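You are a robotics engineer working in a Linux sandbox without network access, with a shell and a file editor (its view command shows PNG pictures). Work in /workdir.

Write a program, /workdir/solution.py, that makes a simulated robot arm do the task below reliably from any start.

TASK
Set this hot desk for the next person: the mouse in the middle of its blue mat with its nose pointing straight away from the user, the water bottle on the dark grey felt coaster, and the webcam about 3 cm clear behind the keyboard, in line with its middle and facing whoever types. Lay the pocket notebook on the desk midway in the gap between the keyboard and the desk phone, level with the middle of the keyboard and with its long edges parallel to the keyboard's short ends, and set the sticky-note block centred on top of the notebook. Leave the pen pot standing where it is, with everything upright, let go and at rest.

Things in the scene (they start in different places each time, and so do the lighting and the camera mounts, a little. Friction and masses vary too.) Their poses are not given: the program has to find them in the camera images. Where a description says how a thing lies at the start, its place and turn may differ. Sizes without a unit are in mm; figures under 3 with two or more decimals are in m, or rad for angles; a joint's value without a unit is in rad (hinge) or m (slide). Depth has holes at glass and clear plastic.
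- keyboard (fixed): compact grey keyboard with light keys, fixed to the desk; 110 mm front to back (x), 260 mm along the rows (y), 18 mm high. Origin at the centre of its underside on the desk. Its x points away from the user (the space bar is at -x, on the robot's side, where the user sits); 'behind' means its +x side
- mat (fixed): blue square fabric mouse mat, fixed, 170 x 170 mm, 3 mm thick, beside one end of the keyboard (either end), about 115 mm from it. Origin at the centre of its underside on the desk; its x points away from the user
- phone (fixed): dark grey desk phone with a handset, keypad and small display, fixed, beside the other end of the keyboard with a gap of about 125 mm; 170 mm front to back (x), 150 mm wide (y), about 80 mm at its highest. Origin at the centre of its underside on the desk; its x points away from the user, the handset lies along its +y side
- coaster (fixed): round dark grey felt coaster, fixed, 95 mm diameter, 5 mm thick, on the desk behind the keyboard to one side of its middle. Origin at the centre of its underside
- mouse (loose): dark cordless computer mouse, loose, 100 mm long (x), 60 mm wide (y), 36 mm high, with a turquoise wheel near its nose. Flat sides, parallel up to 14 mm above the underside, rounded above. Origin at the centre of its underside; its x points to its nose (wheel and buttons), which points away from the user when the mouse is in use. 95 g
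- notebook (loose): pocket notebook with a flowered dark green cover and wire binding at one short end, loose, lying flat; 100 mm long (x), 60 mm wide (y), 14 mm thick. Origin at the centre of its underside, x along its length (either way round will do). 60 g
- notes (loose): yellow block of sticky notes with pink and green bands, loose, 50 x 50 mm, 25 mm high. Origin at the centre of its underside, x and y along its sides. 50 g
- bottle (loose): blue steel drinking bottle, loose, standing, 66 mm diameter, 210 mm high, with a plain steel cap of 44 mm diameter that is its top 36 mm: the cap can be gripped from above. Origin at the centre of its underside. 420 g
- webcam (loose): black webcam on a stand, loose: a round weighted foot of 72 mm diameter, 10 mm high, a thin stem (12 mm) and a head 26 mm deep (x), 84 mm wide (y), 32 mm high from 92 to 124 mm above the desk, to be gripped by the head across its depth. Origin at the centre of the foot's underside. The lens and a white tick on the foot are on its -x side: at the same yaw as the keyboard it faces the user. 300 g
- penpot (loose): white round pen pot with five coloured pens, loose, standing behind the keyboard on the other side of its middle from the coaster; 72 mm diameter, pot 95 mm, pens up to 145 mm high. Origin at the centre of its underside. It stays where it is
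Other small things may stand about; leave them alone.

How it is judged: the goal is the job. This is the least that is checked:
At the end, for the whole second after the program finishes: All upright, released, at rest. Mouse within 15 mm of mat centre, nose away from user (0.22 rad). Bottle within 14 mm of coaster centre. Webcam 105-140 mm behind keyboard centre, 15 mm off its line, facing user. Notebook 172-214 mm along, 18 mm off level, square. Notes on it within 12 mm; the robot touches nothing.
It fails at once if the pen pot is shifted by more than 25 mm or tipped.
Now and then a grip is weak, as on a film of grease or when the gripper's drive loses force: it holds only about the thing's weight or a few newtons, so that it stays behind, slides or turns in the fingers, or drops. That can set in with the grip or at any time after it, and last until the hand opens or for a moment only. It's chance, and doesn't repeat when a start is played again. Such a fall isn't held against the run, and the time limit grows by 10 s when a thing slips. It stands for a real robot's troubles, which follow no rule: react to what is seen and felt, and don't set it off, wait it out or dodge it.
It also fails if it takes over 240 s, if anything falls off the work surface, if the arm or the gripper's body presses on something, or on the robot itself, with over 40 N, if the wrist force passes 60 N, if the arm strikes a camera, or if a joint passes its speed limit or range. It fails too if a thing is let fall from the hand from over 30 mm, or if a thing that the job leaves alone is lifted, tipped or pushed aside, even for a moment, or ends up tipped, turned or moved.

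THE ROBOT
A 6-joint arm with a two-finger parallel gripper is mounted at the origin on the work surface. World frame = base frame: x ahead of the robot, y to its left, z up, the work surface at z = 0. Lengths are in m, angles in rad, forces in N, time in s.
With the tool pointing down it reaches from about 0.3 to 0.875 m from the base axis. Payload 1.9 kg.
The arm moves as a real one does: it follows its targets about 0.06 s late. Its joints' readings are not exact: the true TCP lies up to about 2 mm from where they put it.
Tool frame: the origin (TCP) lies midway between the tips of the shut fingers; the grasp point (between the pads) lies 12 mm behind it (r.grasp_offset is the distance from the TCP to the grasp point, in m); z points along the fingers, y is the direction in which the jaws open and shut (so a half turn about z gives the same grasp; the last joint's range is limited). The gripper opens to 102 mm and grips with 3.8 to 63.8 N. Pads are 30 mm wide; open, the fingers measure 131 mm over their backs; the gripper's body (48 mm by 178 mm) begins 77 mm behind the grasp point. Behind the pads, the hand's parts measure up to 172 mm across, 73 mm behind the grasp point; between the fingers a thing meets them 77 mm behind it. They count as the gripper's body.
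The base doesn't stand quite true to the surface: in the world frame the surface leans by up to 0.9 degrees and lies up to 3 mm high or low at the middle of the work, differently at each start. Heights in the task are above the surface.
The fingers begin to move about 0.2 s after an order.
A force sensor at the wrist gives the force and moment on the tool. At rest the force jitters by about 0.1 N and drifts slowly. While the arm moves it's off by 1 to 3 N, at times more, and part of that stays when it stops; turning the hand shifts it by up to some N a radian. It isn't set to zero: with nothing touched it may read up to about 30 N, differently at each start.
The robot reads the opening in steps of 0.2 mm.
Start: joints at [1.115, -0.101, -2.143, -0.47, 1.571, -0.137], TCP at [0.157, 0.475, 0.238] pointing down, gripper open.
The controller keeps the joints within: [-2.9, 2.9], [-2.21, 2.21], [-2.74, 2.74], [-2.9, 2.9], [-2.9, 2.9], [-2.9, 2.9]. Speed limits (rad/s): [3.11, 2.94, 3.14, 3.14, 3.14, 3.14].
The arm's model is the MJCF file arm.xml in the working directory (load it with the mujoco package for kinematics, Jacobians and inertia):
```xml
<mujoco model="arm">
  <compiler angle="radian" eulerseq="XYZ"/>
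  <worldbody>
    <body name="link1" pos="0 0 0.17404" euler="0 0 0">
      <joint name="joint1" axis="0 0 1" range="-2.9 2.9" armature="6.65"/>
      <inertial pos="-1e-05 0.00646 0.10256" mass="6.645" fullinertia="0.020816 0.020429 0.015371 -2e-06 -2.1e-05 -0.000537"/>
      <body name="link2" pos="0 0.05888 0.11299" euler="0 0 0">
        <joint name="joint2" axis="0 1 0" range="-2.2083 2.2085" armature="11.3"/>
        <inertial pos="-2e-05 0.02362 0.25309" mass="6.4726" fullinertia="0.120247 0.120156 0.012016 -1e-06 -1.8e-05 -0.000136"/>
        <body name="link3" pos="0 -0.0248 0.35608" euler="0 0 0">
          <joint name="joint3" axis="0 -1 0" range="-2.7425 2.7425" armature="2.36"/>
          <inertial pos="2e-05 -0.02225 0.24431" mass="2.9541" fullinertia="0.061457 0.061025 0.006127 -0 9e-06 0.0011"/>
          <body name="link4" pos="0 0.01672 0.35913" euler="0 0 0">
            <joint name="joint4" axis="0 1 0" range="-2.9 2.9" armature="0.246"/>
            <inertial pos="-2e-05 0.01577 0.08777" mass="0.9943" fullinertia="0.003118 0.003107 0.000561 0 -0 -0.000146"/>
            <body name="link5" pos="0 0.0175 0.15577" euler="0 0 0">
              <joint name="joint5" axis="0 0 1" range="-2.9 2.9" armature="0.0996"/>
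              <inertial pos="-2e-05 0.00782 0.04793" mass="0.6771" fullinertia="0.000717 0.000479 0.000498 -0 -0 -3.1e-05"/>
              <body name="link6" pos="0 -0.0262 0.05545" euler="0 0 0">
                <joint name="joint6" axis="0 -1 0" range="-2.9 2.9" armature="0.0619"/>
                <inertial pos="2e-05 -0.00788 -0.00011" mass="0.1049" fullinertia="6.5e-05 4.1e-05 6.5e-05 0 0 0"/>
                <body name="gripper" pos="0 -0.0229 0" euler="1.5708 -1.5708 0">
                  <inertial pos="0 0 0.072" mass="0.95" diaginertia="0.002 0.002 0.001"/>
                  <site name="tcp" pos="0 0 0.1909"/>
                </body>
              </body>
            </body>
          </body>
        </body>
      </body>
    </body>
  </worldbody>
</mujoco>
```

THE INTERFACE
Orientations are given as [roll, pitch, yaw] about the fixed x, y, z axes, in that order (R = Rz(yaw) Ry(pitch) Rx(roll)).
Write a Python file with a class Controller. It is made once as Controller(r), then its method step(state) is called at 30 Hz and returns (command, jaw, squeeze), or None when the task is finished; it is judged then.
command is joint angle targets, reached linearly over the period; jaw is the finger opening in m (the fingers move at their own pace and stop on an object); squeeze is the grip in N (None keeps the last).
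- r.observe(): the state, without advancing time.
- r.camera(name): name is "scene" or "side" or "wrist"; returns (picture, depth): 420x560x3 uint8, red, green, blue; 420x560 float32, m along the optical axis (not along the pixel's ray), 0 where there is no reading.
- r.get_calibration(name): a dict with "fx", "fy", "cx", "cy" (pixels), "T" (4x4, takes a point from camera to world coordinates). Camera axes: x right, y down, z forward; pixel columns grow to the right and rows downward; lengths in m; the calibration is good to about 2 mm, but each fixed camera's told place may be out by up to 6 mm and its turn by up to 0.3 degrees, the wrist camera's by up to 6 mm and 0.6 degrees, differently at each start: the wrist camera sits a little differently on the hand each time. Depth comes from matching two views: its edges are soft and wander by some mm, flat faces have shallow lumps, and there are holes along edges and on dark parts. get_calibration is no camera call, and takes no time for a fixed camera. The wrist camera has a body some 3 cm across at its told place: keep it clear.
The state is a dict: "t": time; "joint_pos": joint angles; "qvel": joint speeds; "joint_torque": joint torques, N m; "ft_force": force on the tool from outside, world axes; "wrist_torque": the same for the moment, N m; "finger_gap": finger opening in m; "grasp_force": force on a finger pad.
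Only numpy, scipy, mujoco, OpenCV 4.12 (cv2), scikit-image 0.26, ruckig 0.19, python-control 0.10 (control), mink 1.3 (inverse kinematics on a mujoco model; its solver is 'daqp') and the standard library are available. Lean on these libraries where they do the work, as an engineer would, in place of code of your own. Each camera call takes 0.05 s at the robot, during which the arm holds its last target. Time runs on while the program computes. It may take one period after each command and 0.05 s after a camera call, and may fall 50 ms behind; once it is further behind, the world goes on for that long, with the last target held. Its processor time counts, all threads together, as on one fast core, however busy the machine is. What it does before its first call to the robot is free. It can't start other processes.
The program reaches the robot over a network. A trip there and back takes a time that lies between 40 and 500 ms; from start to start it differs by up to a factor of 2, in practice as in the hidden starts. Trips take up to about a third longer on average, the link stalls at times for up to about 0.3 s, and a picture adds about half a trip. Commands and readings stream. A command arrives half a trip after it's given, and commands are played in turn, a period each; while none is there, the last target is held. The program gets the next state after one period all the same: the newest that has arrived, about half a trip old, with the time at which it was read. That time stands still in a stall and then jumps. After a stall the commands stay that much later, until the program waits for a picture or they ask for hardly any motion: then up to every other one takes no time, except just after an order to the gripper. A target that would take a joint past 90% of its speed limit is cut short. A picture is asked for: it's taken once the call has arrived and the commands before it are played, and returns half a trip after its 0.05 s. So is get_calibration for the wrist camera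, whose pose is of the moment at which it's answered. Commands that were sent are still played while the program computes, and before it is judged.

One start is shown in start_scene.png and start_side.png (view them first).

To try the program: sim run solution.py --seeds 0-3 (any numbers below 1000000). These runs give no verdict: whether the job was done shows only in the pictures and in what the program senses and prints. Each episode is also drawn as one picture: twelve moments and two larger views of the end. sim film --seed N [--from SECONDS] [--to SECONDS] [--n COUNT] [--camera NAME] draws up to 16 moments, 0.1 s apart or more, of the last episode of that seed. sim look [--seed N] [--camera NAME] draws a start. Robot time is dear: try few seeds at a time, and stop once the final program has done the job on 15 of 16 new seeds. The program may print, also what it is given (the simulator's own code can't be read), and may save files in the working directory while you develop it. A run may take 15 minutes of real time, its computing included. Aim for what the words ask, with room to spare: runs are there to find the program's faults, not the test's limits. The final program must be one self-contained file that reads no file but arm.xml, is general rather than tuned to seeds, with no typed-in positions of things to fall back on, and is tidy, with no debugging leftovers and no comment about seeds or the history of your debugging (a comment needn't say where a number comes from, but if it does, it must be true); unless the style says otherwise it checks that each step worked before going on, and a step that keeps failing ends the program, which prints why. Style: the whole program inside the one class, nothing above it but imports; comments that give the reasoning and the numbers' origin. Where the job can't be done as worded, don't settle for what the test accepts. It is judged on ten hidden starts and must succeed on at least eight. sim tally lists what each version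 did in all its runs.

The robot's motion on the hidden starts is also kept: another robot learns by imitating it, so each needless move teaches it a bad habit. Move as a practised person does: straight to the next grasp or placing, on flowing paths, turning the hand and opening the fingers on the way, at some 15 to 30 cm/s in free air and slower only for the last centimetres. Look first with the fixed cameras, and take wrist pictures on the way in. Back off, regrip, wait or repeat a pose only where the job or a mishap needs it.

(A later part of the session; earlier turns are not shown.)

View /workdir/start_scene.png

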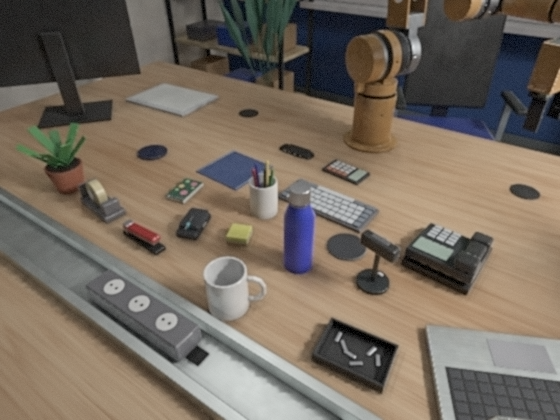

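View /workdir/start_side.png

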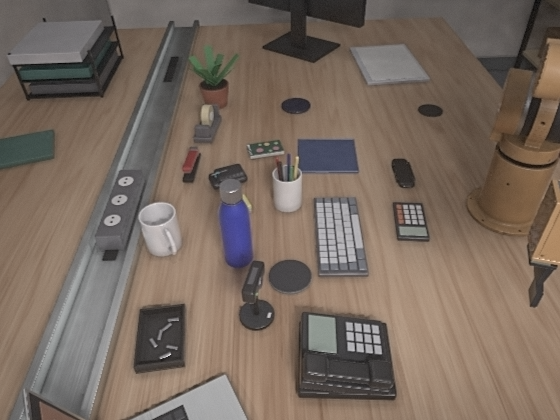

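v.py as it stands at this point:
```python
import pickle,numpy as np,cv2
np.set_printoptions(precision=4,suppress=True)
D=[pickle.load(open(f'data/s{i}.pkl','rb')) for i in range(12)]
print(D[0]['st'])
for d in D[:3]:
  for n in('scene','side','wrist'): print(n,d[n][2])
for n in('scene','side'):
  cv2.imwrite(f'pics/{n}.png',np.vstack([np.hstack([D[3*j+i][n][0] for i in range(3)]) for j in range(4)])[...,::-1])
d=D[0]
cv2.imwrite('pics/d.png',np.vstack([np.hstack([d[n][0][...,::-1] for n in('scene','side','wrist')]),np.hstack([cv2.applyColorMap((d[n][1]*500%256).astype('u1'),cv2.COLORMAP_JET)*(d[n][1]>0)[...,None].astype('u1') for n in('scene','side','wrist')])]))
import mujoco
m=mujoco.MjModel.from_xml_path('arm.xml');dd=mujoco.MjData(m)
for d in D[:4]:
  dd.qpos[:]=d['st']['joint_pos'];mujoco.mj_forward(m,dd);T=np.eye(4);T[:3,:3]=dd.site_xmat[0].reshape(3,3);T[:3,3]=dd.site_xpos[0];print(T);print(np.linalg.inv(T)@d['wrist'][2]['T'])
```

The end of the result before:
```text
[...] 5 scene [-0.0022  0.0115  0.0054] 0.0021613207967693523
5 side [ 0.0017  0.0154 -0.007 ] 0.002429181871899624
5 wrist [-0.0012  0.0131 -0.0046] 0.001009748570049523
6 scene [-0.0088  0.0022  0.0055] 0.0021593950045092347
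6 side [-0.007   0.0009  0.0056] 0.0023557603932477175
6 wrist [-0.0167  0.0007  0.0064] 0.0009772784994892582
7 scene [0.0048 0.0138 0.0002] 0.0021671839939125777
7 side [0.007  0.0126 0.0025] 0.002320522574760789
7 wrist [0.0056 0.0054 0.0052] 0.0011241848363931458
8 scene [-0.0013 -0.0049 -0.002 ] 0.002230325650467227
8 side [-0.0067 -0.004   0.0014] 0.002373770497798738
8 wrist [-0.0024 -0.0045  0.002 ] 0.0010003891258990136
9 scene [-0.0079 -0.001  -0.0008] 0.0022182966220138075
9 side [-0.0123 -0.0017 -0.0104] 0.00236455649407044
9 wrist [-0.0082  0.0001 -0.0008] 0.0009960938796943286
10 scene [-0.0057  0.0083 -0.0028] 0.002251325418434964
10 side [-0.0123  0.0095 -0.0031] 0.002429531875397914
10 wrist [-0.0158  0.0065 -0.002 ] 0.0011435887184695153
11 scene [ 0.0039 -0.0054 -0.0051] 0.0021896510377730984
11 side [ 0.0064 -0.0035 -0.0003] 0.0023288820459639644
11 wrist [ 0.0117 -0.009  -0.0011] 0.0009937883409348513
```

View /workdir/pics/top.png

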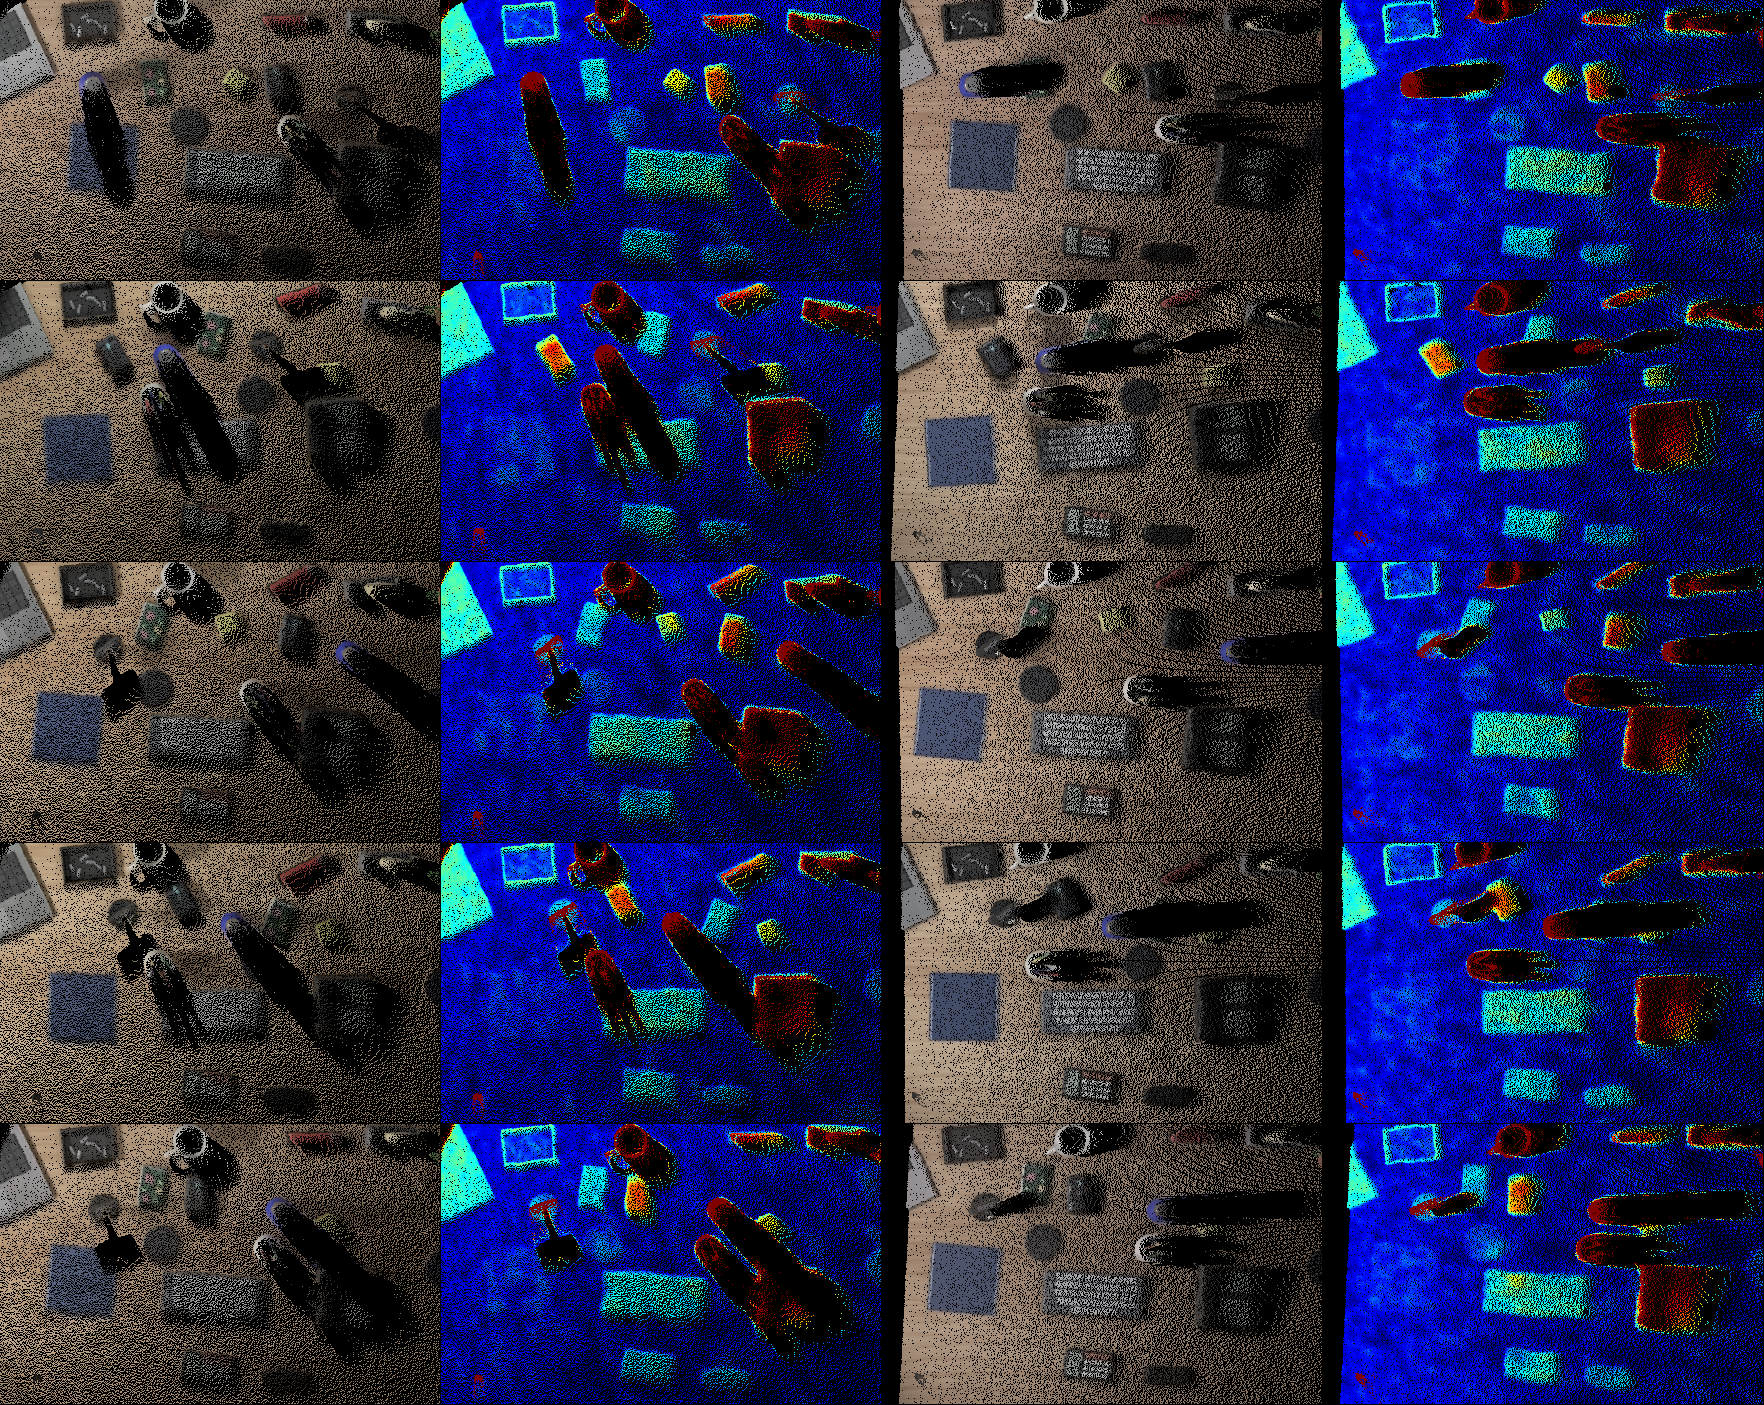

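```bash
cd /workdir; cat > probe.py <<'E'
import numpy as np, pickle, time, mujoco
from scipy.spatial.transform import Rotation as Ro
class Controller:
    def __init__(s,r):
        s.r=r; s.m=mujoco.MjModel.from_xml_path('arm.xml'); s.d=mujoco.MjData(s.m); s.g=s.run(); s.jaw=.102; s.log=[]; s.pics=[]
    def fk(s,q):
        s.d.qpos[:]=q; mujoco.mj_kinematics(s.m,s.d); mujoco.mj_comPos(s.m,s.d); return s.d.site_xpos[0].copy(), s.d.site_xmat[0].reshape(3,3).copy()
    def ik(s,p):
        q=s.q.copy(); R=Ro.from_euler('xyz',[np.pi,0,p[3]]).as_matrix(); J=np.zeros((6,6))
        for i in range(4):
            x,M=s.fk(q); mujoco.mj_jacSite(s.m,s.d,J[:3],J[3:],0)
            q+=np.linalg.solve(J,np.r_[p[:3]-x,Ro.from_matrix(R@M.T).as_rotvec()])
        return q
    def go(s,p,T):
        p=np.array(p,float);a=s.p
        for u in np.linspace(0,1,int(T*30)):
            s.p=a+(p-a)*(u**3*(10-15*u+6*u*u)); s.q=s.ik(s.p); yield
    def pic(s,n='wrist'):
        im=s.r.camera(n); st=s.r.observe(); s.pics.append((n,im+(s.r.get_calibration(n),),st))
    def run(s):
        s.q=s.st['joint_pos'].copy(); x,M=s.fk(s.q); s.p=np.r_[x,np.arctan2(M[1,0],M[0,0])]
        s.pic()
        for j in(.06,.0,.102):
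            s.jaw=j
            for i in range(45): yield
            s.pic()
        yield from s.go([.3,.45,.012,1.],2); s.pic()
        for i in range(10): yield
        f0=s.st['ft_force'][2]
        while s.st['ft_force'][2]-f0<8 and s.p[2]>-.012:
            s.p[2]-=.0001; s.q=s.ik(s.p); yield
        yield from s.go([.3,.45,.28,1.],1.6)
        for p in([.62,.25,.28,0],[.62,0,.28,0],[.62,-.25,.28,0],[.55,0,.26,1.57]):
            yield from s.go(p,2); s.pic()
            if p[1]>=0: s.pic('scene'); s.pic('side')
        pickle.dump((s.log,s.pics),open('data/probe.pkl','wb'))
    def step(s,st):
        s.st=st
        try: next(s.g)
        except StopIteration: return None
        s.log.append((st,s.p.copy(),s.jaw,s.fk(st['joint_pos'])[0]))
        return s.q,s.jaw,20
E
sim run probe.py --seeds 4; cat > v3.py <<'E'
import pickle,numpy as np,cv2
import matplotlib; matplotlib.use('Agg'); import matplotlib.pyplot as plt
log,pics=pickle.load(open('data/probe.pkl','rb'))
I=[p[1][0] for p in pics]; I=[I[k] for k in (1,2,4,5,6,7,8,9,10,11,12,14)]
cv2.imwrite('pics/a.png',np.vstack([np.hstack(I[3*j:3*j+3]) for j in range(4)])[...,::-1])
f,a=plt.subplots(4,1,figsize=(14,12))
a[0].plot([l[0]['finger_gap'] for l in log]);a[0].plot([l[2] for l in log]);a[0].plot([l[0]['grasp_force']/300 for l in log])
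F=np.array([l[0]['ft_force'] for l in log]);a[1].plot(F-F[0]);a[1].grid()
a[2].plot([l[1][2] for l in log]);a[2].plot([l[3][2] for l in log]);a[2].set_ylim(-.012,.015);a[2].grid()
a[3].plot([l[3]-l[1][:3] for l in log])
plt.savefig('pics/b.png')
E
python v3.py
```

View /workdir/pics/a.png

View /workdir/pics/b.png

```text
seed 4: ran (35.51 s)
  peaks (forces smoothed over 0.04 s; joint_speed as a share of its limit): {'wrist_N': 55.81, 'joint_speed': 0.37}
seed 4 drawn, picture: /workdir/pics/film_13_4.png
1 run
```

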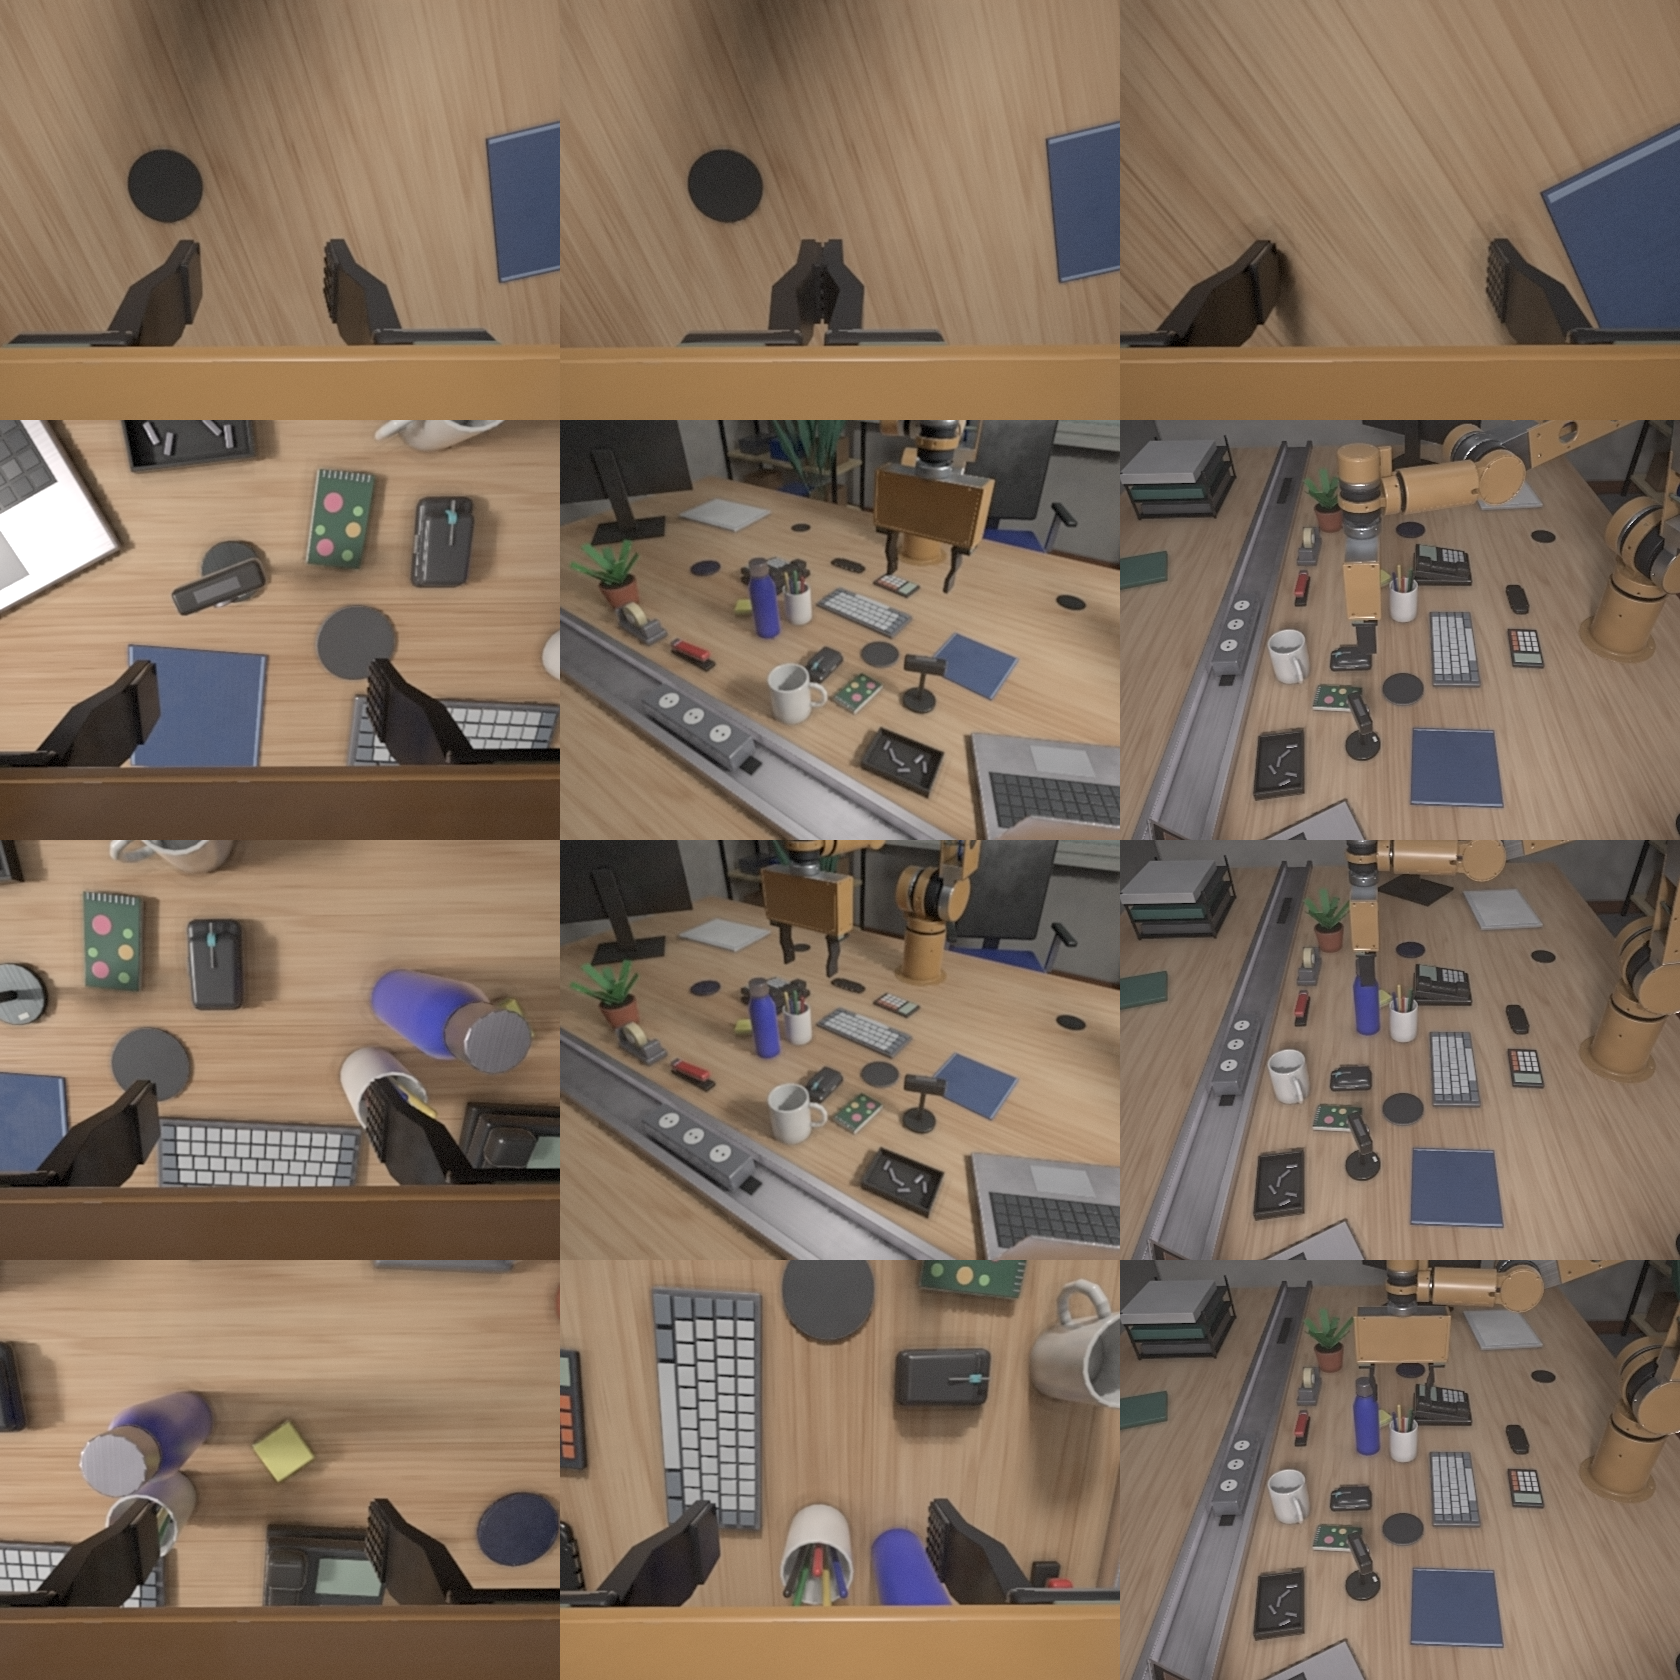

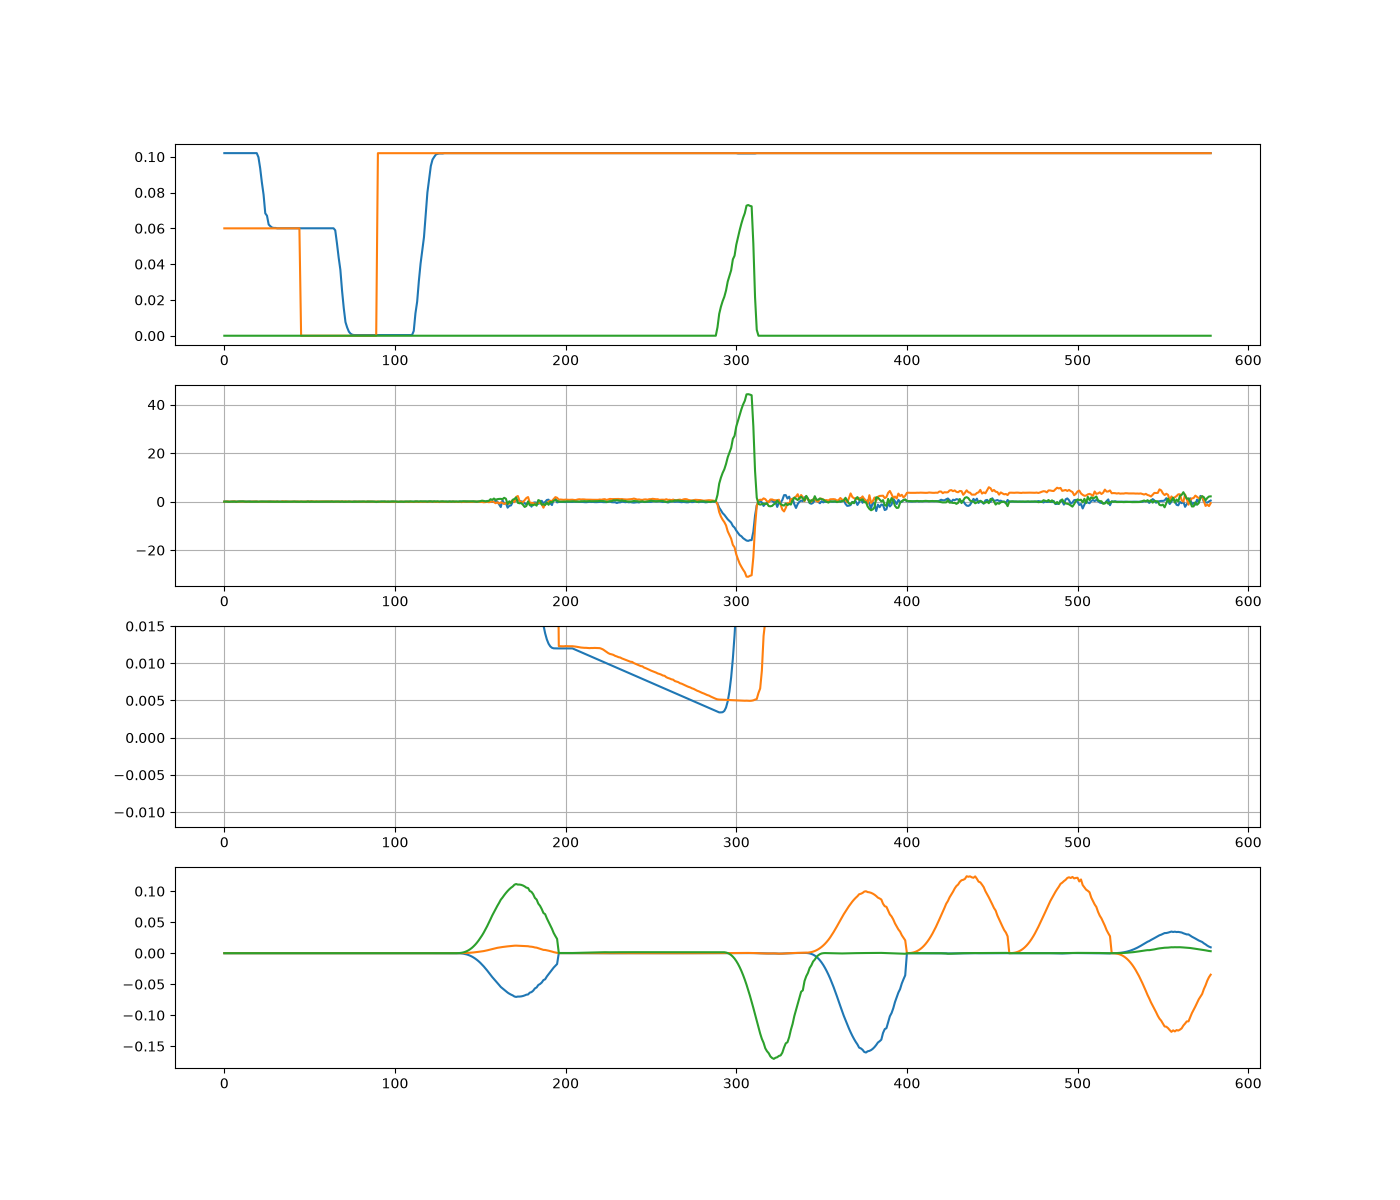

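```bash
cd /workdir; cat > v4.py <<'E'
import pickle,numpy as np,cv2,mujoco
import matplotlib; matplotlib.use('Agg'); import matplotlib.pyplot as plt
np.set_printoptions(precision=4,suppress=True,linewidth=200)
m=mujoco.MjModel.from_xml_path('arm.xml');dd=mujoco.MjData(m)
def fk(q):
  dd.qpos[:]=q;mujoco.mj_forward(m,dd);T=np.eye(4);T[:3,:3]=dd.site_xmat[0].reshape(3,3);T[:3,3]=dd.site_xpos[0];return T
def cloud(v,T):
    rgb,d,c=v; u,w=np.meshgrid(np.arange(560),np.arange(420))
    return np.stack([(u-c['cx'])/c['fx']*d,(w-c['cy'])/c['fy']*d,d],-1)@T[:3,:3].T+T[:3,3]
f,a=plt.subplots(4,3,figsize=(16,14));cr=[]
for i in range(6):
    D=pickle.load(open(f'data/s{i}.pkl','rb'));v=D['wrist'];T=np.linalg.inv(fk(D['st']['joint_pos']))@v[2]['T']
    P=cloud(v,T)[(v[1]>0)&(v[1]<.25)]*1000
    cr.append(cv2.resize(np.hstack([v[0][220:320,110:190],v[0][220:320,350:430]]),None,fx=3.5,fy=3.5,interpolation=cv2.INTER_NEAREST))
    if i<4:
        a[i,0].plot(P[:,1],P[:,2],',');a[i,1].plot(P[P[:,1]<0,0],P[P[:,1]<0,2],',');a[i,2].plot(P[P[:,1]>0,0],P[P[:,1]>0,2],',')
        for x in a[i]:x.grid()
plt.tight_layout();plt.savefig('pics/b.png');cv2.imwrite('pics/a.png',np.vstack([np.hstack(cr[:3]),np.hstack(cr[3:])])[...,::-1])
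log,pics=pickle.load(open('data/probe.pkl','rb'))
for n,v,st in pics:
    if n!='wrist':continue
    P=cloud(v,v[2]['T'])[v[1]>0]
    A=np.c_[P[:,:2]-[.3,.45],np.ones(len(P))];pl=np.zeros(3)
    for t in(.02,.008,.004,.002,.002):
        k=abs(P[:,2]-A@pl)<t;pl=np.linalg.lstsq(A[k],P[k,2],rcond=None)[0]
    print(fk(st['joint_pos'])[:3,3],pl,pl@[.3,-.45,1],(P[k,2]-A[k]@pl).std(),(np.linalg.inv(fk(st['joint_pos']))@v[2]['T'])[:3,3])
E
python v4.py
```

View /workdir/pics/a.png

View /workdir/pics/b.png

```text
[0.1565 0.4744 0.2379] [-0.0133 -0.0049 -0.0025] -0.004251601740218901 0.0008190726346440951 [ 0.0818  0.0051 -0.1708]
[0.1565 0.4744 0.2379] [-0.0133 -0.0049 -0.0025] -0.004280261121797631 0.0008148748355997256 [ 0.0818  0.0051 -0.1708]
[0.1565 0.4744 0.2379] [-0.0133 -0.0049 -0.0025] -0.004278660640955263 0.0008171018406134133 [ 0.0818  0.0051 -0.1708]
[0.1565 0.4744 0.2379] [-0.0132 -0.0049 -0.0025] -0.004225281127758926 0.0008197057190851199 [ 0.0818  0.0051 -0.1708]
[0.3    0.45   0.0122] [-0.0123 -0.0077  0.0002] -1.6163033339185227e-05 0.0007953022688151232 [ 0.0818  0.0051 -0.1709]
[0.6199 0.2499 0.2802] [-0.0136  0.0013  0.0008] -0.003833854275739894 0.0008861206654808034 [ 0.0818  0.0051 -0.1709]
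[0.62   0.0003 0.28  ] [-0.0134  0.0014  0.0017] -0.002959902013477701 0.0008723195926345308 [ 0.0818  0.0053 -0.1708]
[ 0.6201 -0.2497  0.2801] [-0.0122  0.0006  0.0017] -0.002290376774462962 0.0008366624062542652 [ 0.0817  0.0054 -0.1708]
[ 0.55   -0.0001  0.2601] [-0.0114 -0.0065 -0.0031] -0.0035484260442686937 0.0008259292402083922 [ 0.0818  0.005  -0.1707]
```

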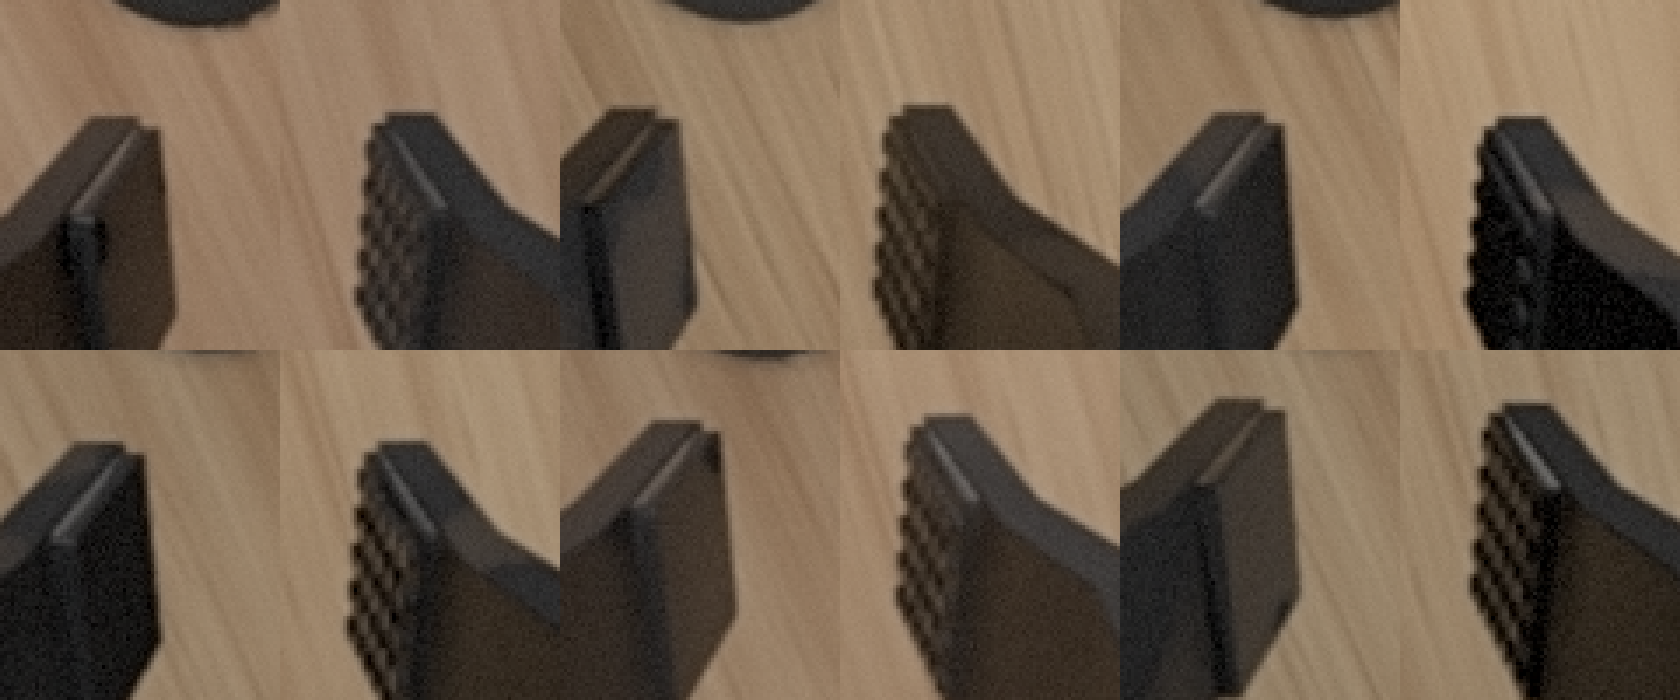

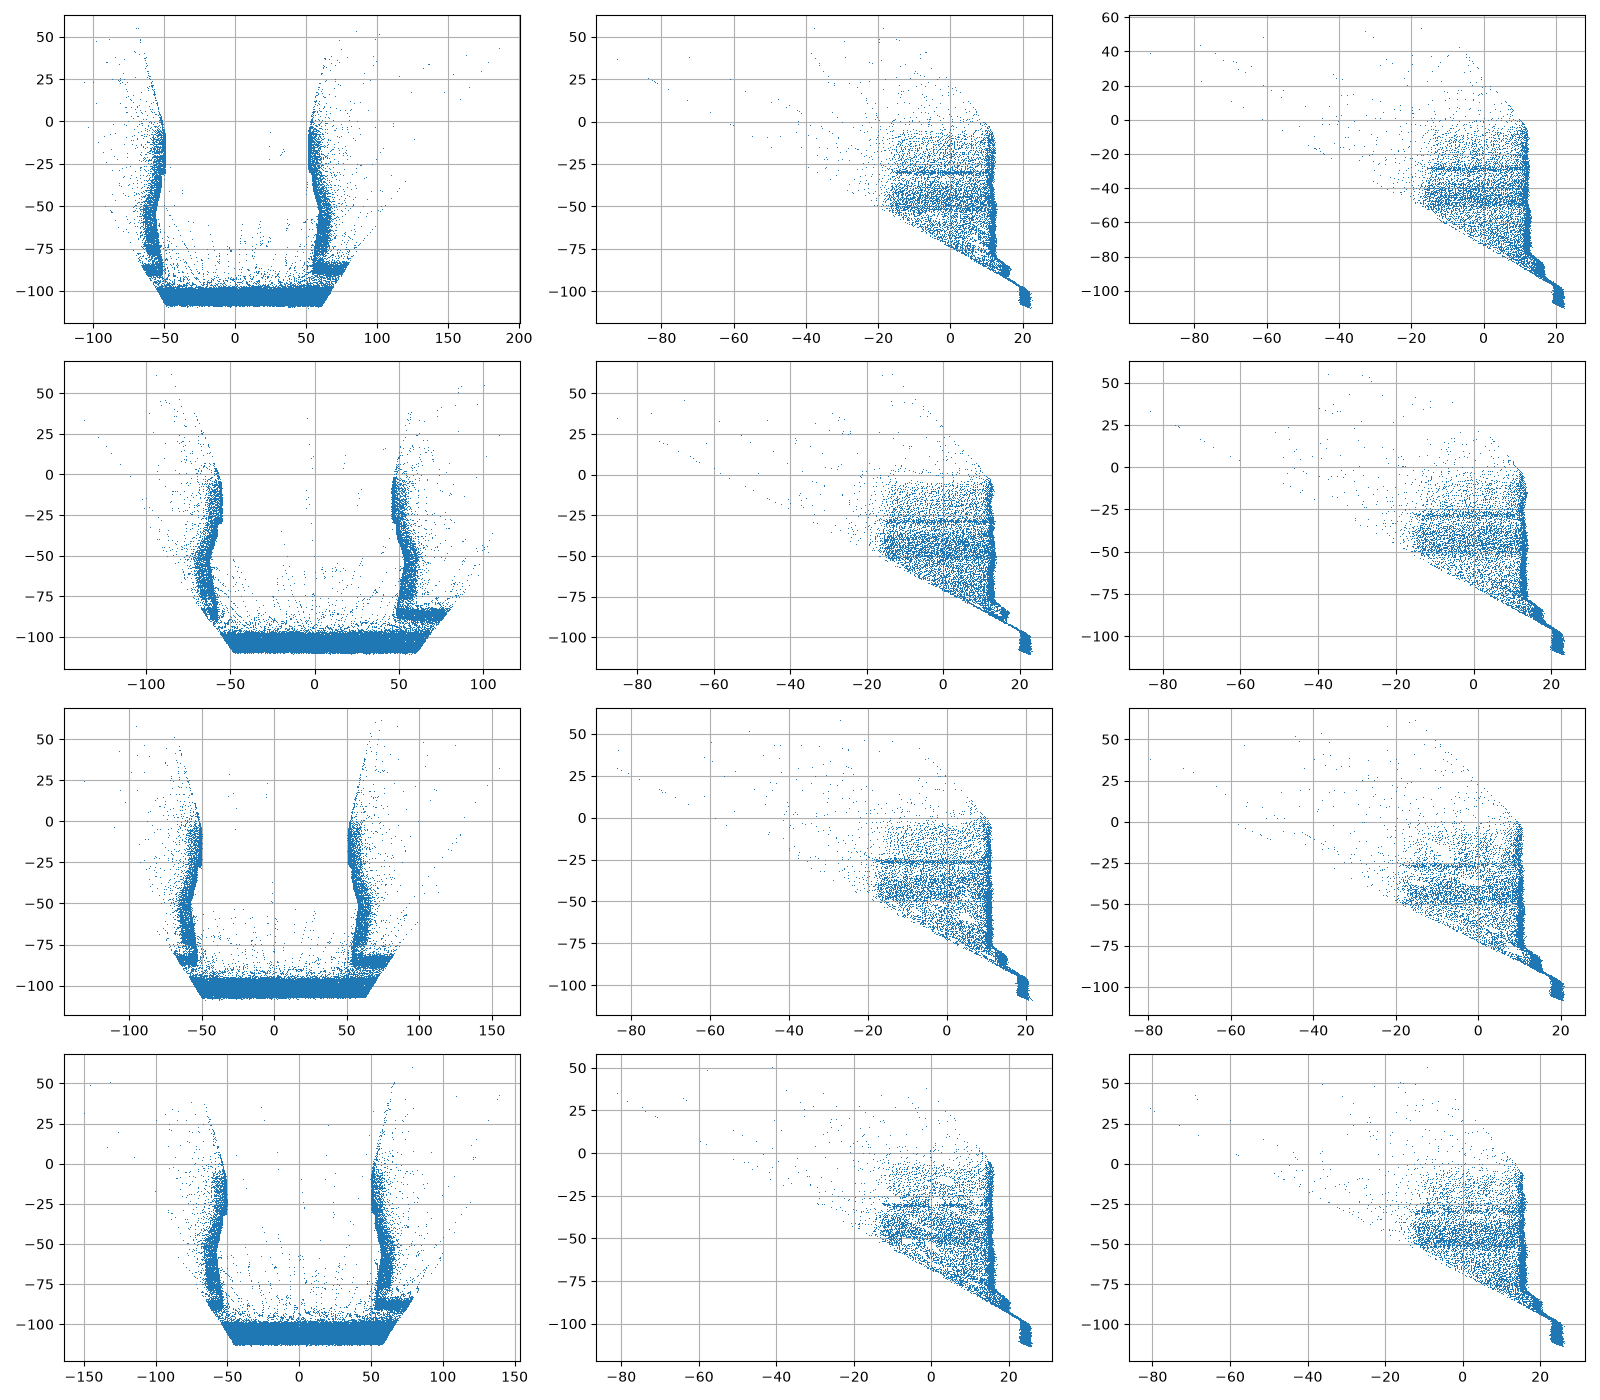

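```bash
cd /workdir; cat > v5.py <<'E'
exec(open('v4.py').read().split('f,a=')[0])
def tips(v):
    rgb,d,c=v; g=rgb[...,0].astype(float)
    near=cv2.dilate(((d>0)&(d<.22)).astype('u1'),np.ones((13,13),'u1'))>0
    dark=near&(g<.62*np.median(g[d>.3]))
    dark=cv2.morphologyEx(dark.astype('u1'),cv2.MORPH_OPEN,np.ones((3,3),'u1'))>0
    mid=265;out=[]
    for s,half in((-1,dark[:,mid-1::-1]),(1,dark[:,mid:])):
        top=np.argmax(half.sum(1)>6); rows=np.arange(top+8,top+44)
        out.append((mid-.5+s*half[rows].argmax(1).mean(),rows.mean()))
    return np.array(out)
L=[]
for i in range(12):
    D=pickle.load(open(f'data/s{i}.pkl','rb'));v=D['wrist'];c=v[2];T=np.linalg.inv(fk(D['st']['joint_pos']))@v[2]['T']
    uv=tips(v);ray=np.c_[(uv-[c['cx'],c['cy']])/c['fx'],[1,1]]@T[:3,:3].T;ray/=ray[:,2:]
    k=.102/np.linalg.norm(ray[1]-ray[0]);p=T[:3,3]+k*ray.mean(0)
    P=cloud(v,T)[(v[1]>0)&(v[1]<.25)]*1000;P-=[0,p[1]*1e3,0]
    pad=P[(P[:,2]>-24)&(P[:,2]<-8)&(abs(P[:,0]-p[0]*1e3)<7)]
    fr=P[(P[:,2]>-70)&(P[:,2]<-15)&(P[:,0]>p[0]*1e3+10)]
    bd=P[(P[:,2]<-101)]
    L.append([*uv.ravel(),*(p*1e3),np.median(pad[pad[:,1]>0,1])-np.median(pad[pad[:,1]<0,1]),np.median(fr[:,0])-p[0]*1e3,np.median(bd[:,0])-p[0]*1e3])
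np.set_printoptions(precision=1);print(np.array(L));print(np.mean(L,0),np.std(L,0))
log,pics=pickle.load(open('data/probe.pkl','rb'));I=[]
V=[p[1] for p in pics if p[0]=='wrist'];V=[V[k] for k in(0,3,4,5,6,7)]+[pickle.load(open(f'data/s{i}.pkl','rb'))['wrist'] for i in range(3)]
for v in V:
    Q=cloud(v,v[2]['T']);P=Q[v[1]>0]
    A=np.c_[P[:,:2],np.ones(len(P))];pl=np.zeros(3)
    for t in(.02,.008,.004,.002,.002):
        k=abs(P[:,2]-A@pl)<t;pl=np.linalg.lstsq(A[k],P[k,2],rcond=None)[0]
    I.append(cv2.applyColorMap(np.clip(128+(Q[...,2]-Q[...,:2]@pl[:2]-pl[2])*25600,0,255).astype('u1'),cv2.COLORMAP_JET))
cv2.imwrite('pics/a.png',np.vstack([np.hstack(I[3*j:3*j+3]) for j in range(3)]))
E
python v5.py
```

View /workdir/pics/a.png

```text
[[157.  279.5 373.6 277.5  -0.8   0.7  -4.6 101.9  12.3  21.4]
 [145.6 276.5 361.5 275.5   0.   -4.8  -3.7 102.2  12.4  21.5]
 [158.  277.5 370.6 279.5  -2.4   0.3  -1.5 102.4  12.6  21.5]
 [152.8 272.5 371.2 271.5   2.8  -0.7  -5.1 102.4  12.3  21.5]
 [156.9 265.5 367.8 264.5   3.2  -0.8   1.8 102.8  12.4  21.7]
 [158.2 259.5 372.2 260.5   6.6   0.7  -0.1 102.5  12.2  21.2]
 [155.4 274.5 375.6 273.5   2.5   0.9  -6.7 102.   12.2  21.3]
 [150.2 273.5 367.3 271.5   2.1  -2.3  -4.2 102.2  12.3  21.9]
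 [150.1 273.5 366.5 275.5   0.9  -2.5  -3.9 102.4  12.2  21.2]
 [158.8 270.5 375.7 271.5   2.7   1.7  -3.8 102.3  12.1  20.7]
 [148.7 275.5 359.7 274.5  -1.4  -4.7   0.3 101.5  12.9  21.8]
 [161.  277.5 372.5 278.5  -2.6   1.4  -0.5 101.7  12.7  21.7]]
[154.4 273.  369.5 272.8   1.1  -0.8  -2.7 102.2  12.4  21.4] [4.6 5.4 4.9 5.3 2.6 2.2 2.5 0.3 0.2 0.3]
```

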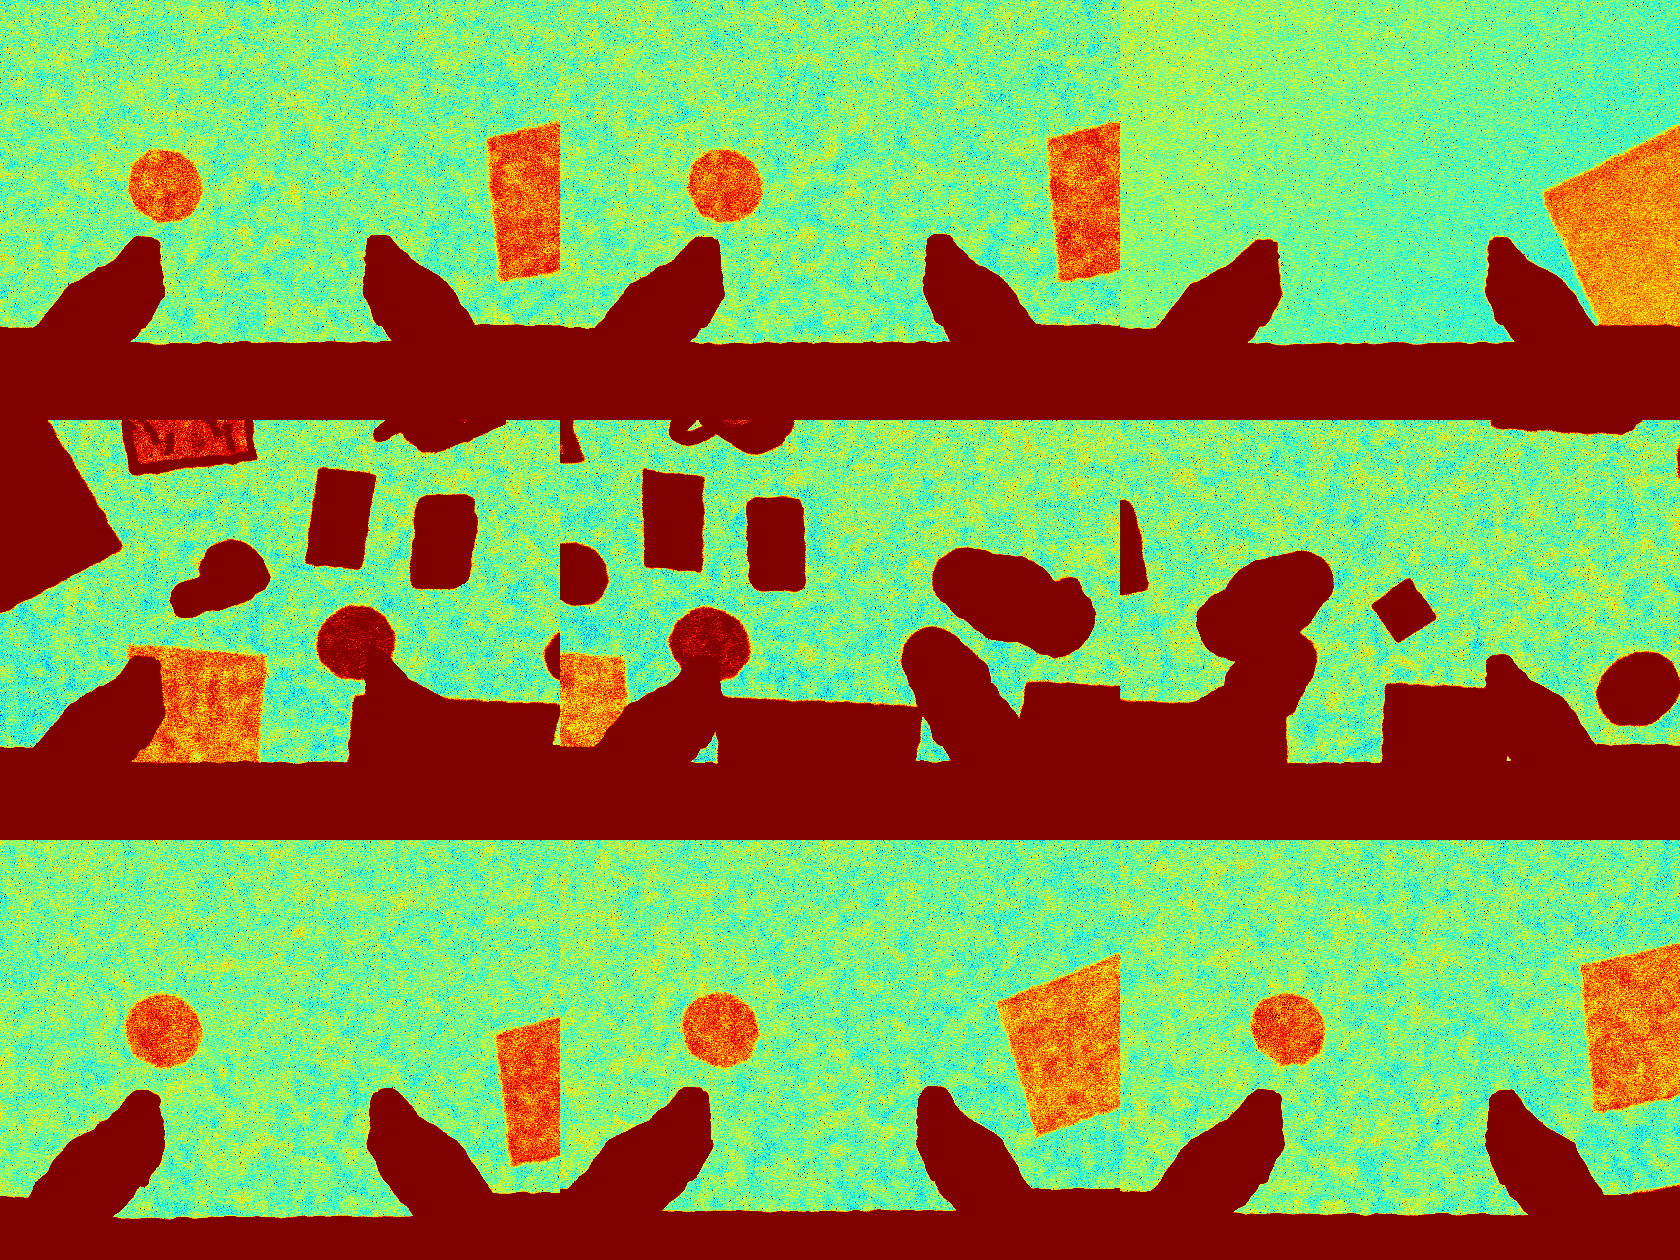

